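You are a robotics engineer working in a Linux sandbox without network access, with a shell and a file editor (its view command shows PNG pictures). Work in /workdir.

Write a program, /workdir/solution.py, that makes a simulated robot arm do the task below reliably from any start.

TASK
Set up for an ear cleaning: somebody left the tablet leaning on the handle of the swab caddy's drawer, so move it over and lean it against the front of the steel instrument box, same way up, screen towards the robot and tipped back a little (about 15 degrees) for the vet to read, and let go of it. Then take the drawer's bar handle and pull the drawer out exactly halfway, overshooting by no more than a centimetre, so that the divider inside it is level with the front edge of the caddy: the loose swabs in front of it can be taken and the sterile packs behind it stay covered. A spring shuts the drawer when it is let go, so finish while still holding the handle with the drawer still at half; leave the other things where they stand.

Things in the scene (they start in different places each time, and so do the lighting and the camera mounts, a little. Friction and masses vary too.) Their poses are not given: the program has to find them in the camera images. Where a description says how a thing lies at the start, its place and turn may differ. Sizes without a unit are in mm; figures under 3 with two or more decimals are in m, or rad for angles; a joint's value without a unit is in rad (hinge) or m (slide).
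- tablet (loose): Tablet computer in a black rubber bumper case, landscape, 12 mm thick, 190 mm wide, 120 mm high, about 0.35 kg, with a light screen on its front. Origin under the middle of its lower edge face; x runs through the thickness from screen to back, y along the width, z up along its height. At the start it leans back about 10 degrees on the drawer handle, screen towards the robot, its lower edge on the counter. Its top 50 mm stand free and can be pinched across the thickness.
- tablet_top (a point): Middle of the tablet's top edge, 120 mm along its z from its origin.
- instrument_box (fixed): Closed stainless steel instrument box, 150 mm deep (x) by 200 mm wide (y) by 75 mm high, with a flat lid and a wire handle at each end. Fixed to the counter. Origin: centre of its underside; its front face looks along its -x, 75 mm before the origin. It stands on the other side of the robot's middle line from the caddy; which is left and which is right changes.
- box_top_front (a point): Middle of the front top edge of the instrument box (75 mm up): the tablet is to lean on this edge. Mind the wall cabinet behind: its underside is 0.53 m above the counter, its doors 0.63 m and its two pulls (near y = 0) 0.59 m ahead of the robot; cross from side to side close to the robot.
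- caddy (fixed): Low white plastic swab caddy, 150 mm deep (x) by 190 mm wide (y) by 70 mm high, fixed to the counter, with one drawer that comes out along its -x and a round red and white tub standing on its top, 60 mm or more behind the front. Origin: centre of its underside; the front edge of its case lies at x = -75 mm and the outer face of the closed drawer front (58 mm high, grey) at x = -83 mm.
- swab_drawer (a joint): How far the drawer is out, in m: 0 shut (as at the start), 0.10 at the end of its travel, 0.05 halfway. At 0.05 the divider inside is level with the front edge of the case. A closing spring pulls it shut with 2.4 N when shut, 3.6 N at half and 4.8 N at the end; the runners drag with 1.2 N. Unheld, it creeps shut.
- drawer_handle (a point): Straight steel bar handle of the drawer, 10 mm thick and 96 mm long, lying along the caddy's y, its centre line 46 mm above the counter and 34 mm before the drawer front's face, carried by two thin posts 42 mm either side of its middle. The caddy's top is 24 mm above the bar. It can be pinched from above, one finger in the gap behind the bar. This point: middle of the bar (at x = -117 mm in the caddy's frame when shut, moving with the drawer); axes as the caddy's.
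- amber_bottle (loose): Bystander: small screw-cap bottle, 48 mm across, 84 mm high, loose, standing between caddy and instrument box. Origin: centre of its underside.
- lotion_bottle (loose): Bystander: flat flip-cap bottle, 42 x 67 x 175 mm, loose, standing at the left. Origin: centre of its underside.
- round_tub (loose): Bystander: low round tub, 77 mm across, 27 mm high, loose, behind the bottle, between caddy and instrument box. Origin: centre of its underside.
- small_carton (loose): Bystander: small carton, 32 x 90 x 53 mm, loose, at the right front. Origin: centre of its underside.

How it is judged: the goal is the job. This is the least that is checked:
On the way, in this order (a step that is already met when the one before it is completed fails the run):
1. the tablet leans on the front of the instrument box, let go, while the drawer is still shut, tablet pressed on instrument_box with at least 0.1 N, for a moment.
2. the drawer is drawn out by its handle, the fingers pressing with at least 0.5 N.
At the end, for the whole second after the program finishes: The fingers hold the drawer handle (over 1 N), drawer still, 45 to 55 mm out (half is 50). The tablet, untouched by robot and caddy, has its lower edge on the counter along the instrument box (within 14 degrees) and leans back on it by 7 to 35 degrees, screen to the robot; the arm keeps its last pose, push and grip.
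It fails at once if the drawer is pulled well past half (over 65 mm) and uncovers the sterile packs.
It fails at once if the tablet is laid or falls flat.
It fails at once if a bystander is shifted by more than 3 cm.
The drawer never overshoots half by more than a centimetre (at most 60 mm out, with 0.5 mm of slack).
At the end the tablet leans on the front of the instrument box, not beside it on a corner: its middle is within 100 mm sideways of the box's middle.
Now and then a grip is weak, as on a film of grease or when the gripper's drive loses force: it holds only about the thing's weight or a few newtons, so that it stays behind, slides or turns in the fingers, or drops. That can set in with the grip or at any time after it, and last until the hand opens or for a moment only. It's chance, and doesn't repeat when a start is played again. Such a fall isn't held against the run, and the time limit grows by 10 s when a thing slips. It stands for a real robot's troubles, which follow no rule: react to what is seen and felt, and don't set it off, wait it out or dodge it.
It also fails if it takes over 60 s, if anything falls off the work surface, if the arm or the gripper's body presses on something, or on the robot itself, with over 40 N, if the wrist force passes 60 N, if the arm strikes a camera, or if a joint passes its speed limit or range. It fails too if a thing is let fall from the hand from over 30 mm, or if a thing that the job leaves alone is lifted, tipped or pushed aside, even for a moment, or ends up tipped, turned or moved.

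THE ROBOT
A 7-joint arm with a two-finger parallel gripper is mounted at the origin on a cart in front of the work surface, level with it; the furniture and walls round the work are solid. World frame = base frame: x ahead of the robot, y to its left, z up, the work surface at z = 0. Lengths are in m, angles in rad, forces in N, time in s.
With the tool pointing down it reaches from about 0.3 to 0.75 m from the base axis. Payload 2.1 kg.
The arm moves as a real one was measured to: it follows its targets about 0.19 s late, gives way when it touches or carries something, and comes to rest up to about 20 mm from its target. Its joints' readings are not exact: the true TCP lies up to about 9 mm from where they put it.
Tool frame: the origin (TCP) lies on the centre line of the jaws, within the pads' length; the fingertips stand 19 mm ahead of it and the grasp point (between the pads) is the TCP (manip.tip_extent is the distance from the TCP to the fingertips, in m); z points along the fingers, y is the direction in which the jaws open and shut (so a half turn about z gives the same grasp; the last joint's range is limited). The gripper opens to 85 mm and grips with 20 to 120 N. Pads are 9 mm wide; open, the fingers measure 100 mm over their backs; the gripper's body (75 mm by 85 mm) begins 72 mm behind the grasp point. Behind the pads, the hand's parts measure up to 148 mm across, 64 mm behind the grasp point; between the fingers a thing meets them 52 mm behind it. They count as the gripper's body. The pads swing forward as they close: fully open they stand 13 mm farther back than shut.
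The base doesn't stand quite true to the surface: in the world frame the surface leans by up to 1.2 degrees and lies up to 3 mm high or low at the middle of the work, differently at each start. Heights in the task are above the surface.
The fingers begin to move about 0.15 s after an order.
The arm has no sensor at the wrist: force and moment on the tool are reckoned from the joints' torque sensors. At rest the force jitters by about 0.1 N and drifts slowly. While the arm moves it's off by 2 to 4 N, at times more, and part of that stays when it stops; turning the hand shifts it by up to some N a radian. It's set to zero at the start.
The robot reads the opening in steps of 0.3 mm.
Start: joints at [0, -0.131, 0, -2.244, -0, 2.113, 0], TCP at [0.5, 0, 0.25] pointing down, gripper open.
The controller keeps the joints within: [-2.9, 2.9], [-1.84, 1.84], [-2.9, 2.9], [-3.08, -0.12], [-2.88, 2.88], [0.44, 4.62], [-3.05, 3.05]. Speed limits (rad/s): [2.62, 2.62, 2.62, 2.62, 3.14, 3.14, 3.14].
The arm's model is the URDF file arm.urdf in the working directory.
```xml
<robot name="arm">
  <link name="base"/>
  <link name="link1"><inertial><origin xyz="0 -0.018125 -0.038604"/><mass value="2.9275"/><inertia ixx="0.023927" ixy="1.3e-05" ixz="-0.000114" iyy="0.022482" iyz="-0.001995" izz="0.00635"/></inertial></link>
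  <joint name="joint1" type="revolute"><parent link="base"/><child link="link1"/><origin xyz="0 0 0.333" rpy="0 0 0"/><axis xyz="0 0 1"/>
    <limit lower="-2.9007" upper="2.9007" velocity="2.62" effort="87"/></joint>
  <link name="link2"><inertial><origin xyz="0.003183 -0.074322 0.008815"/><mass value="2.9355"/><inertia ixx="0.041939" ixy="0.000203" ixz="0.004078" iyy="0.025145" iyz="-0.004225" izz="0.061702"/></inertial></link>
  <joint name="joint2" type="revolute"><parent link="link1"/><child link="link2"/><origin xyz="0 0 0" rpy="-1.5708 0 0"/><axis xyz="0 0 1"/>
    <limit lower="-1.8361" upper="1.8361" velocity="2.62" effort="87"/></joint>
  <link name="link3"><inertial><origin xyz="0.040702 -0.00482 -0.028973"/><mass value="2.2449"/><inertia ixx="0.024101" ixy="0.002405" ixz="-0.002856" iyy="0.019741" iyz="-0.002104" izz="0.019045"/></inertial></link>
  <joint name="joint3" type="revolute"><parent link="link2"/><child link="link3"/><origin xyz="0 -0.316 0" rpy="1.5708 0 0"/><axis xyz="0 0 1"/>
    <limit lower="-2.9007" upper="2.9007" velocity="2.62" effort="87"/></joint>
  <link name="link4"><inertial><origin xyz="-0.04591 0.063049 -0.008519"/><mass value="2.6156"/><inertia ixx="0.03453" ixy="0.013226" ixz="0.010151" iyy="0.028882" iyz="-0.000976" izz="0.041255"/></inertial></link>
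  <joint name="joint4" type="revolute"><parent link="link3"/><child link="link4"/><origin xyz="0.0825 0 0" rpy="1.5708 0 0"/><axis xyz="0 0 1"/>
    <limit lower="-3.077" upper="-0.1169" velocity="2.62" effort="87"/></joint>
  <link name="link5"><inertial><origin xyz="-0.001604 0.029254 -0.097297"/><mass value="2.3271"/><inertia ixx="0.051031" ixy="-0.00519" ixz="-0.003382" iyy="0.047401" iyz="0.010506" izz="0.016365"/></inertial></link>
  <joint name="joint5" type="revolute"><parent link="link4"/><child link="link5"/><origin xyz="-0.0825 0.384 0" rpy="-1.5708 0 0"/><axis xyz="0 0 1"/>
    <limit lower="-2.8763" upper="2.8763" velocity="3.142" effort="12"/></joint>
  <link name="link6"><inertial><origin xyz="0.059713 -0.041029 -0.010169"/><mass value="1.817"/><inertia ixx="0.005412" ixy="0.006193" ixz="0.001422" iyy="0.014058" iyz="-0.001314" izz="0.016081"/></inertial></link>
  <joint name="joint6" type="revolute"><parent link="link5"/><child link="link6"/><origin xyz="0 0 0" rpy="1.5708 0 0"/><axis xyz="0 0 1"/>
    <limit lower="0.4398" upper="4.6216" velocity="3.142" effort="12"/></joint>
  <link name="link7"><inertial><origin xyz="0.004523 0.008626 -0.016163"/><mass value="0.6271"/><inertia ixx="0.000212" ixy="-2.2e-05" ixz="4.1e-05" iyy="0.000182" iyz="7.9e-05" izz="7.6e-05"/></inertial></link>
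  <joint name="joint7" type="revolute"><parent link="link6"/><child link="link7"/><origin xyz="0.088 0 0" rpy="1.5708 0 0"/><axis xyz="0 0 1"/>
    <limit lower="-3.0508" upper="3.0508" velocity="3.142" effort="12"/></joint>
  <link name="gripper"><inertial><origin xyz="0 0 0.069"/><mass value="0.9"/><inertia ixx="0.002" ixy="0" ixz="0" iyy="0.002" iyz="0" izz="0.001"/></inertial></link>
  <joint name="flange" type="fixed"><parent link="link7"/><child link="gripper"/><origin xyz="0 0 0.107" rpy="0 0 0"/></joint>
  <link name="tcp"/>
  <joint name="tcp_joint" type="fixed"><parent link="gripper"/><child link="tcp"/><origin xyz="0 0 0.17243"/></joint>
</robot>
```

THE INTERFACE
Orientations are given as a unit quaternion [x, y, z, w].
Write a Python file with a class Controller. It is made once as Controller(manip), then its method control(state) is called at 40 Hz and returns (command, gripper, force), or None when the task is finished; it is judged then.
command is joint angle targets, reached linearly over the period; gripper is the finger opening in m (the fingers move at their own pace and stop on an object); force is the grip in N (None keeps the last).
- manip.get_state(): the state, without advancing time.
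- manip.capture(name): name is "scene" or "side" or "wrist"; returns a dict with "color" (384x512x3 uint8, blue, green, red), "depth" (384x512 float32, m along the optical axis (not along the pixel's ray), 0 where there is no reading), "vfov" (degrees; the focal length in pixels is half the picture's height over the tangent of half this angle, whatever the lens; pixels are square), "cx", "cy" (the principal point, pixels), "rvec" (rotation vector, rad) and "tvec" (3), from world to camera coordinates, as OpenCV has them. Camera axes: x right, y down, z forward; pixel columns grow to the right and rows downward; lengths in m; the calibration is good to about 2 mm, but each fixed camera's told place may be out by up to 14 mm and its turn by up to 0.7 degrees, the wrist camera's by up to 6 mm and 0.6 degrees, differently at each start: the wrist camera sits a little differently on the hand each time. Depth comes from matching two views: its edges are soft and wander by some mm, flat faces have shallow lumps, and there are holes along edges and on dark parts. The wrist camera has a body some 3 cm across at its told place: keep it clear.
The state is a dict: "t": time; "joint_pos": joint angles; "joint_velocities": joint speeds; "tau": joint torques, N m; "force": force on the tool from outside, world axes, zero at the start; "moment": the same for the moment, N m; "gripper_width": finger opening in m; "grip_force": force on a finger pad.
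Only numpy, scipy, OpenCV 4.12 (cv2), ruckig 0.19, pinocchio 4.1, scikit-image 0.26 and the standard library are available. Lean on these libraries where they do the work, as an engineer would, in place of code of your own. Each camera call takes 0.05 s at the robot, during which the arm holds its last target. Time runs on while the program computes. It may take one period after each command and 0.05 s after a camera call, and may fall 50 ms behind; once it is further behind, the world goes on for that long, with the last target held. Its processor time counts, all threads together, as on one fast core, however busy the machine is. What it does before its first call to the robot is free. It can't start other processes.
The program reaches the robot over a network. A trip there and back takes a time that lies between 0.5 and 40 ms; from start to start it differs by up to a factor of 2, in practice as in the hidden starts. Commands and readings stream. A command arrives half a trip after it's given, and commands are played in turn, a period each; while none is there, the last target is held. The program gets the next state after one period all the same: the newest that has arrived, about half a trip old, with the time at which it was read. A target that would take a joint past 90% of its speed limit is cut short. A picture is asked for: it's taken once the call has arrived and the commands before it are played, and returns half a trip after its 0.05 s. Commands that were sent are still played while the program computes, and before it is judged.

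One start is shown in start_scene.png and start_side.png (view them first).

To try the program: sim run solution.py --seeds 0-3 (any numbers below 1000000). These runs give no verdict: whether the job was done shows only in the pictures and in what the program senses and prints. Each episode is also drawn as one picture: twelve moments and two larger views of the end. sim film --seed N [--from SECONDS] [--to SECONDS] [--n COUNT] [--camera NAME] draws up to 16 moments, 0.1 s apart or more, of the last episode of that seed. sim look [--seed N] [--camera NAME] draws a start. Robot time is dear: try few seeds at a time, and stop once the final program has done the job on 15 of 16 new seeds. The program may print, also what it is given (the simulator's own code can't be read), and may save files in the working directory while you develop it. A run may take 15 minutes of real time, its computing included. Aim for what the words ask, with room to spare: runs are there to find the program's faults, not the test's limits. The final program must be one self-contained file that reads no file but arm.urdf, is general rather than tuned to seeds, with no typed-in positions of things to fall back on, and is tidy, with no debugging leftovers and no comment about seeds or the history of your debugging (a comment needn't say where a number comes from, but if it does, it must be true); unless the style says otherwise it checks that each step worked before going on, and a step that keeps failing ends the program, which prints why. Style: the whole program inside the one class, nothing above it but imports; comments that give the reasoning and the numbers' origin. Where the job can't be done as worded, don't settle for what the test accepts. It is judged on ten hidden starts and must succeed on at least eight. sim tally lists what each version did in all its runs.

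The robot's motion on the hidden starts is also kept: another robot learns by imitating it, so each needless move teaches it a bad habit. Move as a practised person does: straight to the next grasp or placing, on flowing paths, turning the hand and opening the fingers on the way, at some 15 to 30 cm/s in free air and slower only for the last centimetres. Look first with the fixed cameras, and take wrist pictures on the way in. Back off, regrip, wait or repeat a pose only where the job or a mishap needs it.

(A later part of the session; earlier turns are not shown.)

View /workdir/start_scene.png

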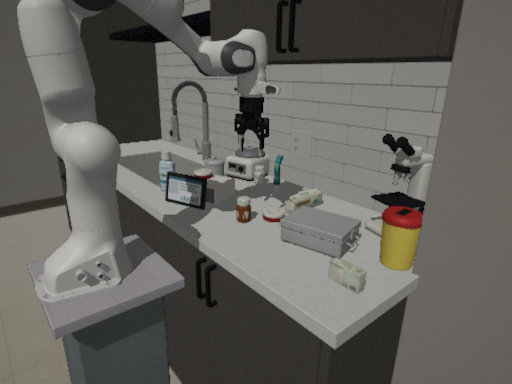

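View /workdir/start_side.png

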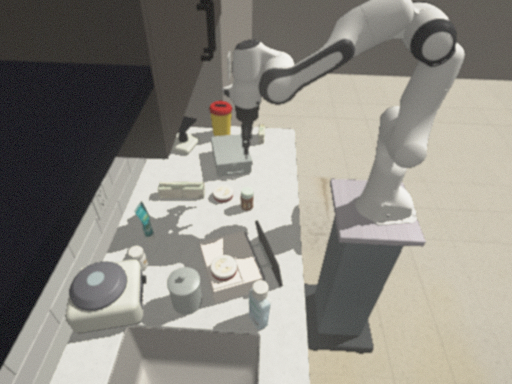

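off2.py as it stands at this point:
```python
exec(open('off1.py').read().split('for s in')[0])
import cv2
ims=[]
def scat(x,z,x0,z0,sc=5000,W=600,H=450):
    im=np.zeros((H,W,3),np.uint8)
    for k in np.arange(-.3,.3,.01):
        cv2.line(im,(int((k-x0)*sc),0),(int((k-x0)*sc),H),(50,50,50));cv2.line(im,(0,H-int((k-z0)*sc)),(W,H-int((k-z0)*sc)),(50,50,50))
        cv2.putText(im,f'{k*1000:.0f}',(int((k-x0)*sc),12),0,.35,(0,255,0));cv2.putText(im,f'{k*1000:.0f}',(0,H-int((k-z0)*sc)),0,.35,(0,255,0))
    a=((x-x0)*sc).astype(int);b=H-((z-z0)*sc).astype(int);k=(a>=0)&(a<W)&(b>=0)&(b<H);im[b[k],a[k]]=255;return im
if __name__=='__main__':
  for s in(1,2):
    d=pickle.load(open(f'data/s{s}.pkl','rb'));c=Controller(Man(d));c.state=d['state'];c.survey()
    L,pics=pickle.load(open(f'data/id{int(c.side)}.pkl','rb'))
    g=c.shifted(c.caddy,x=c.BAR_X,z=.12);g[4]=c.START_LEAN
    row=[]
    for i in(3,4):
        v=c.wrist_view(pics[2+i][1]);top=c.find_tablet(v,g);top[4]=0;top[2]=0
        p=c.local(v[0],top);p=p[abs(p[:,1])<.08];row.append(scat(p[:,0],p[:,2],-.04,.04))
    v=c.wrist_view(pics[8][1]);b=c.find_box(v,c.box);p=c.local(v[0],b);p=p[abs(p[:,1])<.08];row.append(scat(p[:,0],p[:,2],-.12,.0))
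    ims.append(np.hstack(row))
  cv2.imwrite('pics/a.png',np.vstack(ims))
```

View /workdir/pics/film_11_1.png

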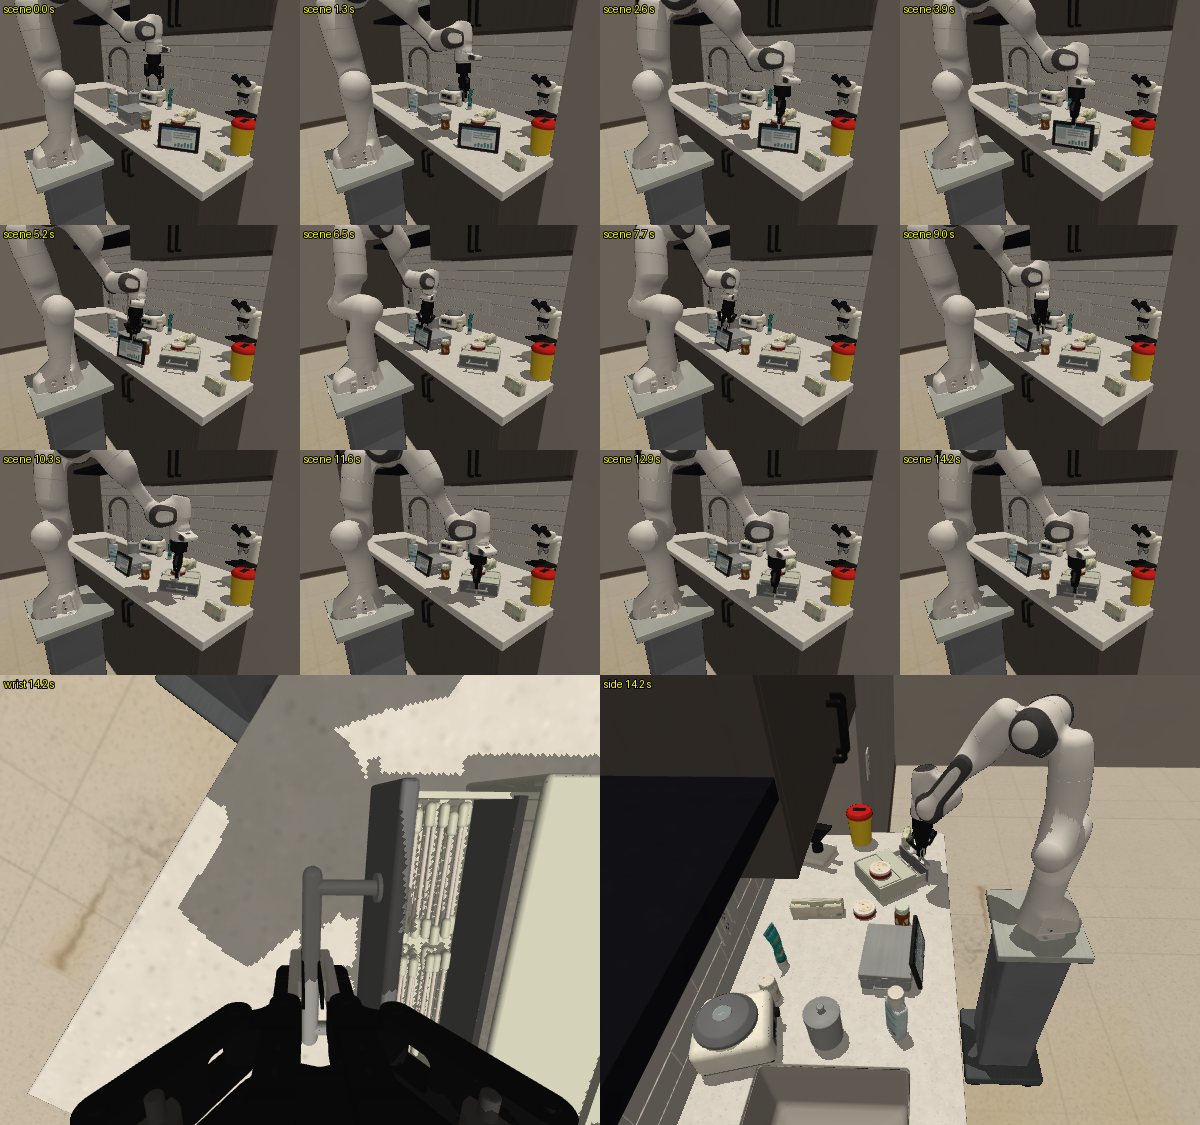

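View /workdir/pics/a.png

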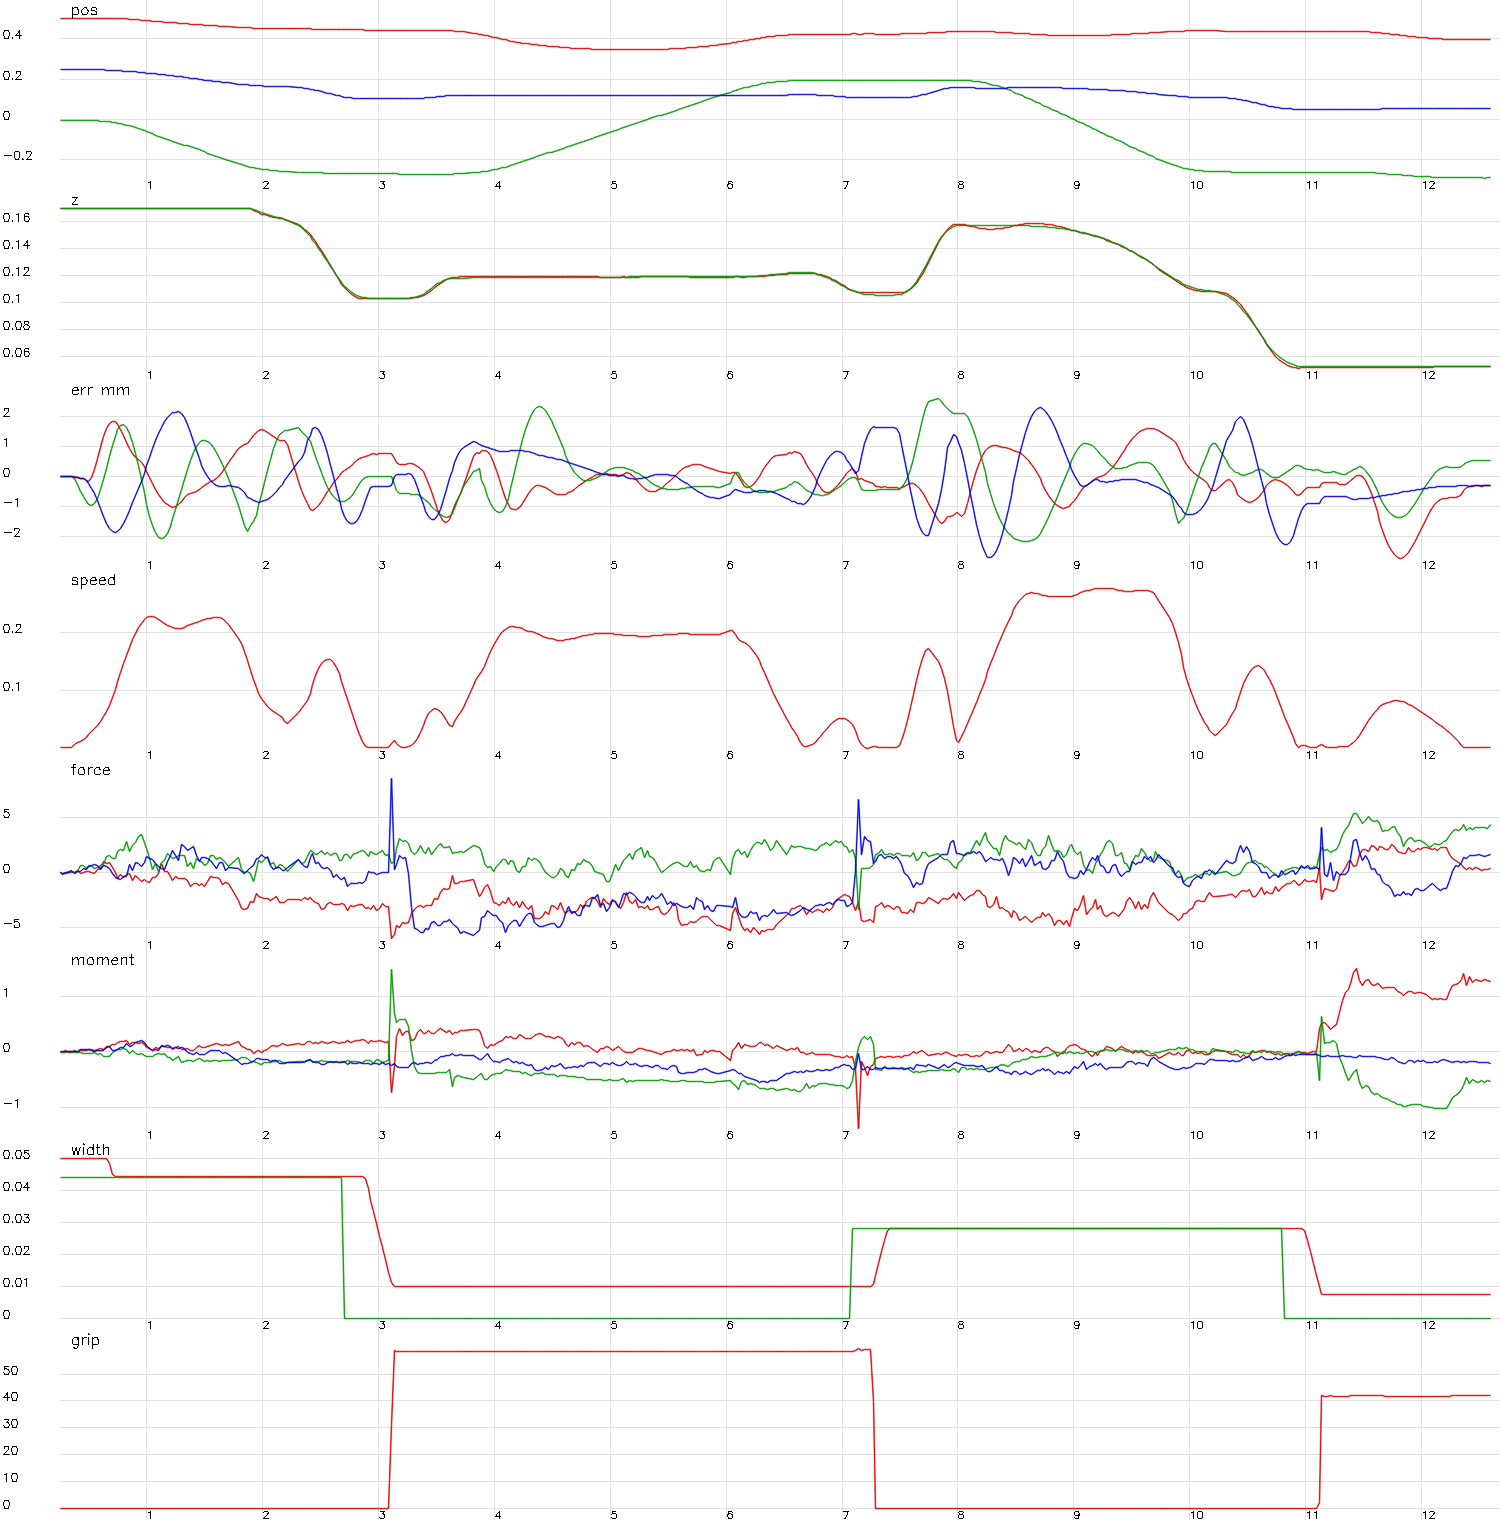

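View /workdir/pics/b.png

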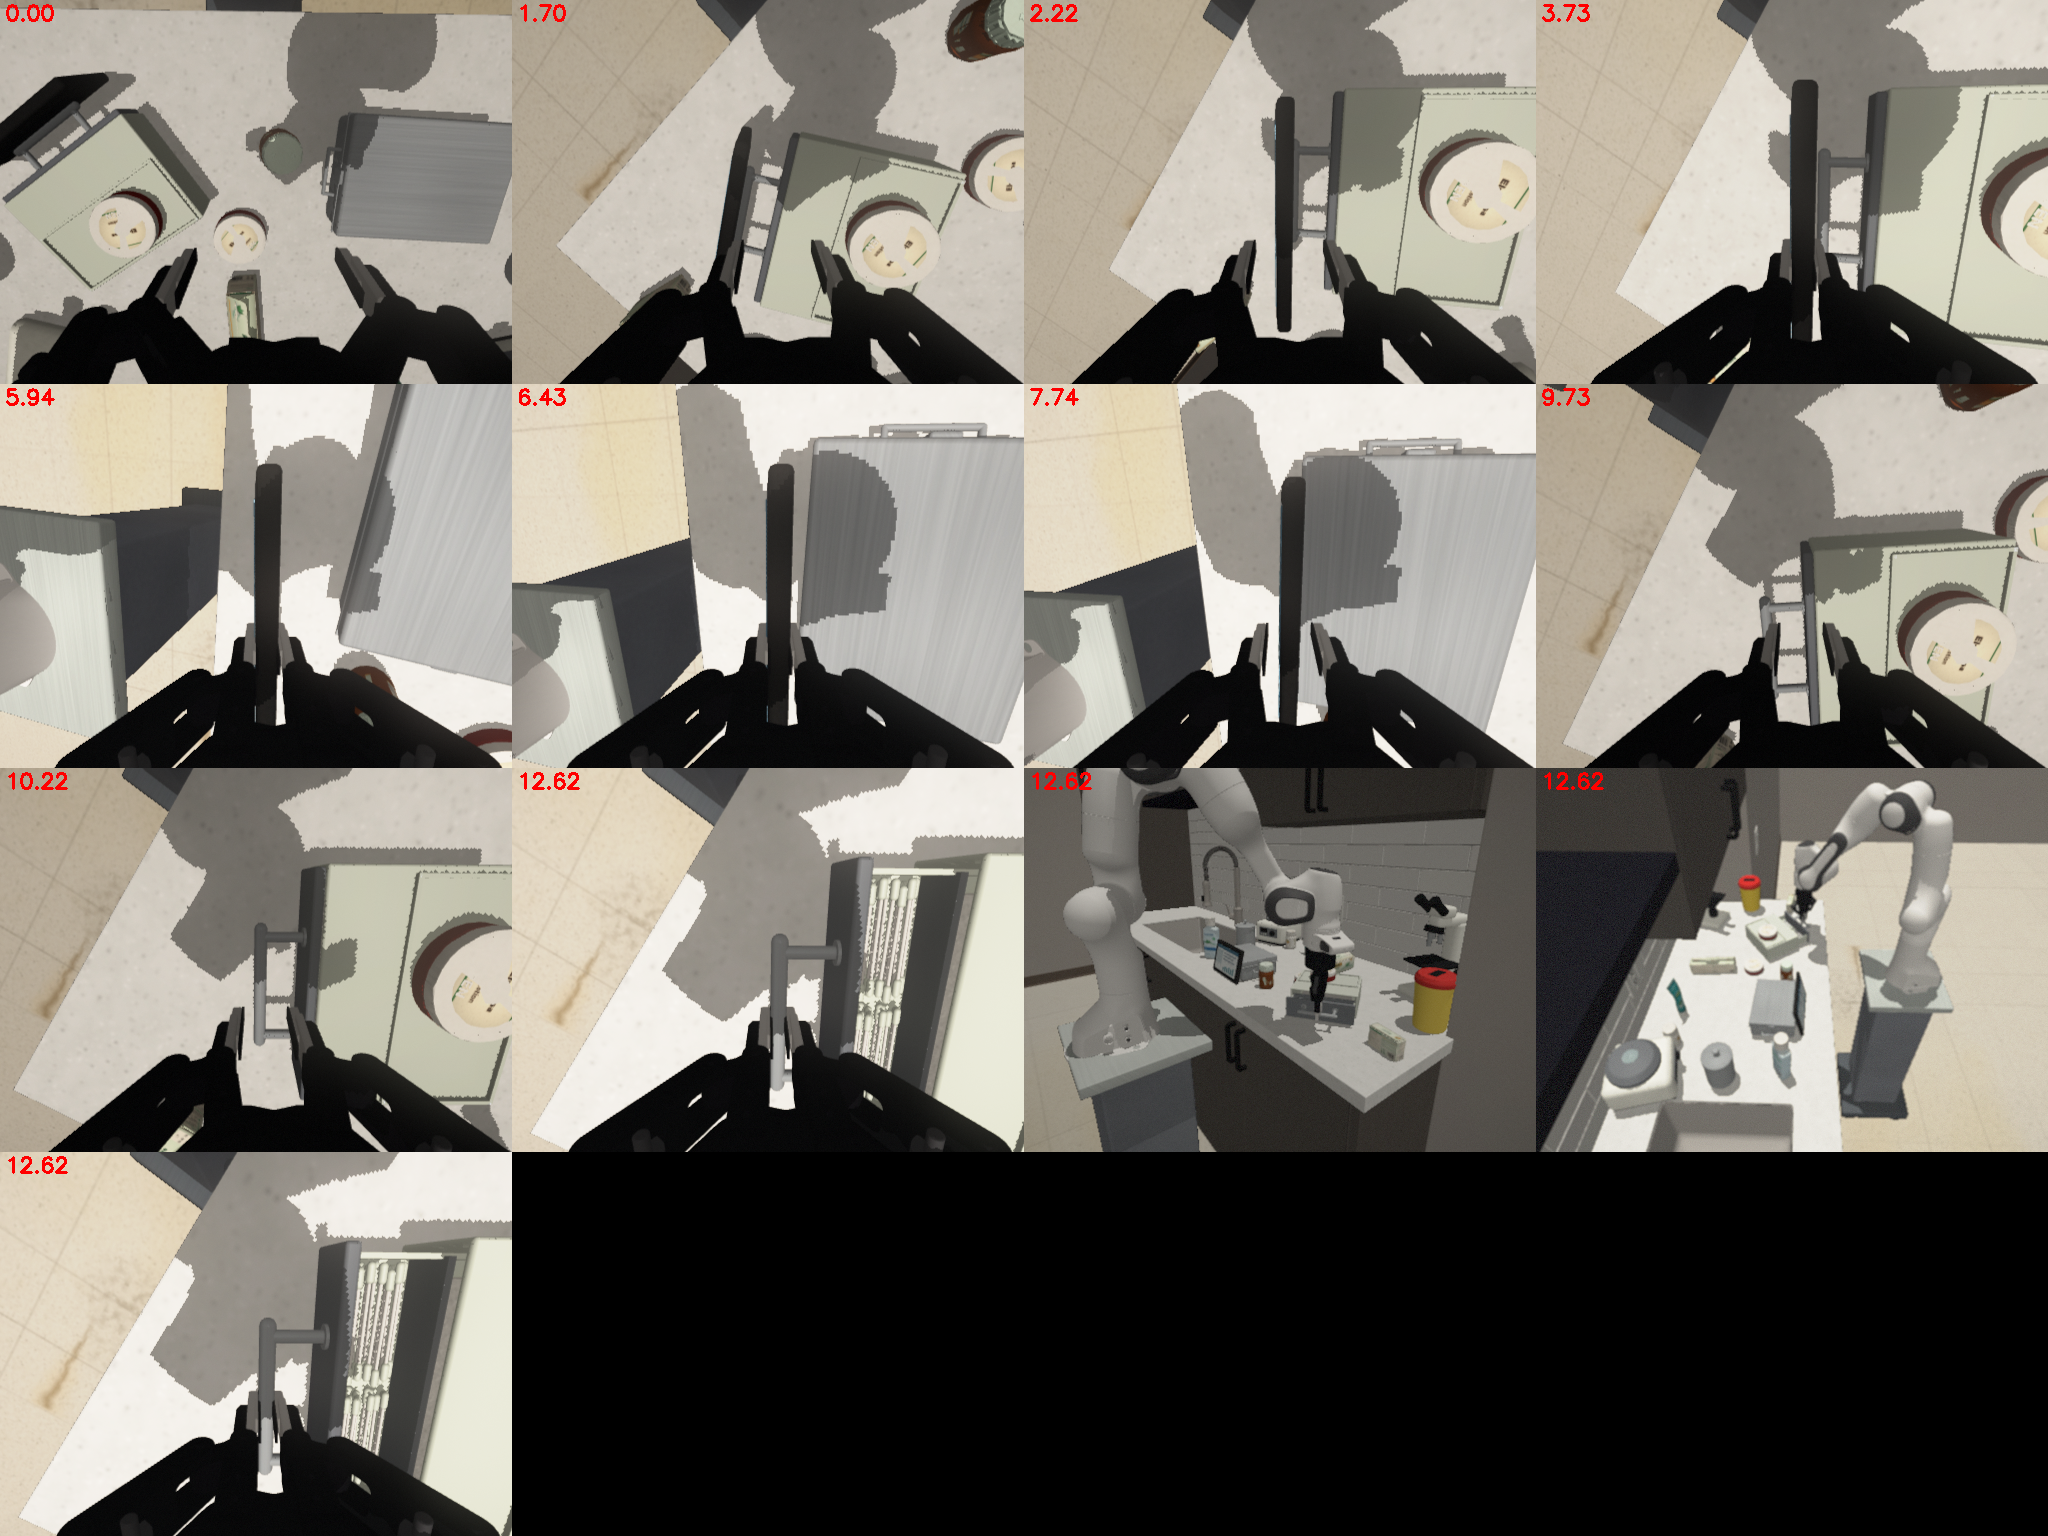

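```bash
cd /workdir; cat > off3.py <<'E'
from off2 import *
import sys
def load(s):
    L,pics,notes,K=pickle.load(open(f'data/run{s}.pkl','rb'));c=Controller(Man(None));vars(c).update(K);return c,L,pics,notes
if __name__=='__main__':
  rows=[]
  for s in sys.argv[1:]:
    c,L,pics,notes=load(s);row=[]
    at=lambda t:[p for p in pics if p[2]['t']==t and p[0]=='wrist'][0][1]
    for t,fr,x0,z0 in(([n[0] for n in notes if n[1]=='find_caddy'][-1],c.caddy,-.18,.01),(notes[-1][0],c.caddy,-.18,.01),([n[0] for n in notes if n[1]=='find_tablet'][-1],c.box,-.13,.04)):
        p=c.local(c.wrist_view(at(t))[0],fr);p=p[abs(p[:,1])<.075];row.append(scat(p[:,0],p[:,2],x0,z0))
    rows.append(np.hstack(row))
  cv2.imwrite('pics/a.png',np.vstack(rows))
E
python3 off3.py 1
cat > off4.py <<'E'
from off2 import *
d=pickle.load(open(f'data/s4.pkl','rb'));c=Controller(Man(d));c.state=d['state'];c.survey()
g=c.shifted(c.caddy,x=c.BAR_X,z=.12);g[4]=c.START_LEAN
c.view=v=c.wrist_view(d['wrist']);top=c.find_tablet(v,g);c.note_obstacles(top);c.held_at=np.array([0,.014])
print(c.box,c.find_box(v,c.box))
for P in(c.pinch_pose(top),c.set_down_pose()):
    l=c.local(c.obstacles,P);print(l[(l[:,0]<.008)&(abs(l[:,1])<.13)])
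E
python3 off4.py
```

View /workdir/pics/a.png

```text
[ 0.589  -0.183   0.     -0.2094  0.    ] [ 0.5943 -0.1839  0.     -0.2064  0.    ]
[]
[[-0.0443  0.1295 -0.0317]
 [-0.0374  0.1249 -0.03  ]
 [-0.0317  0.1261 -0.0287]]
```

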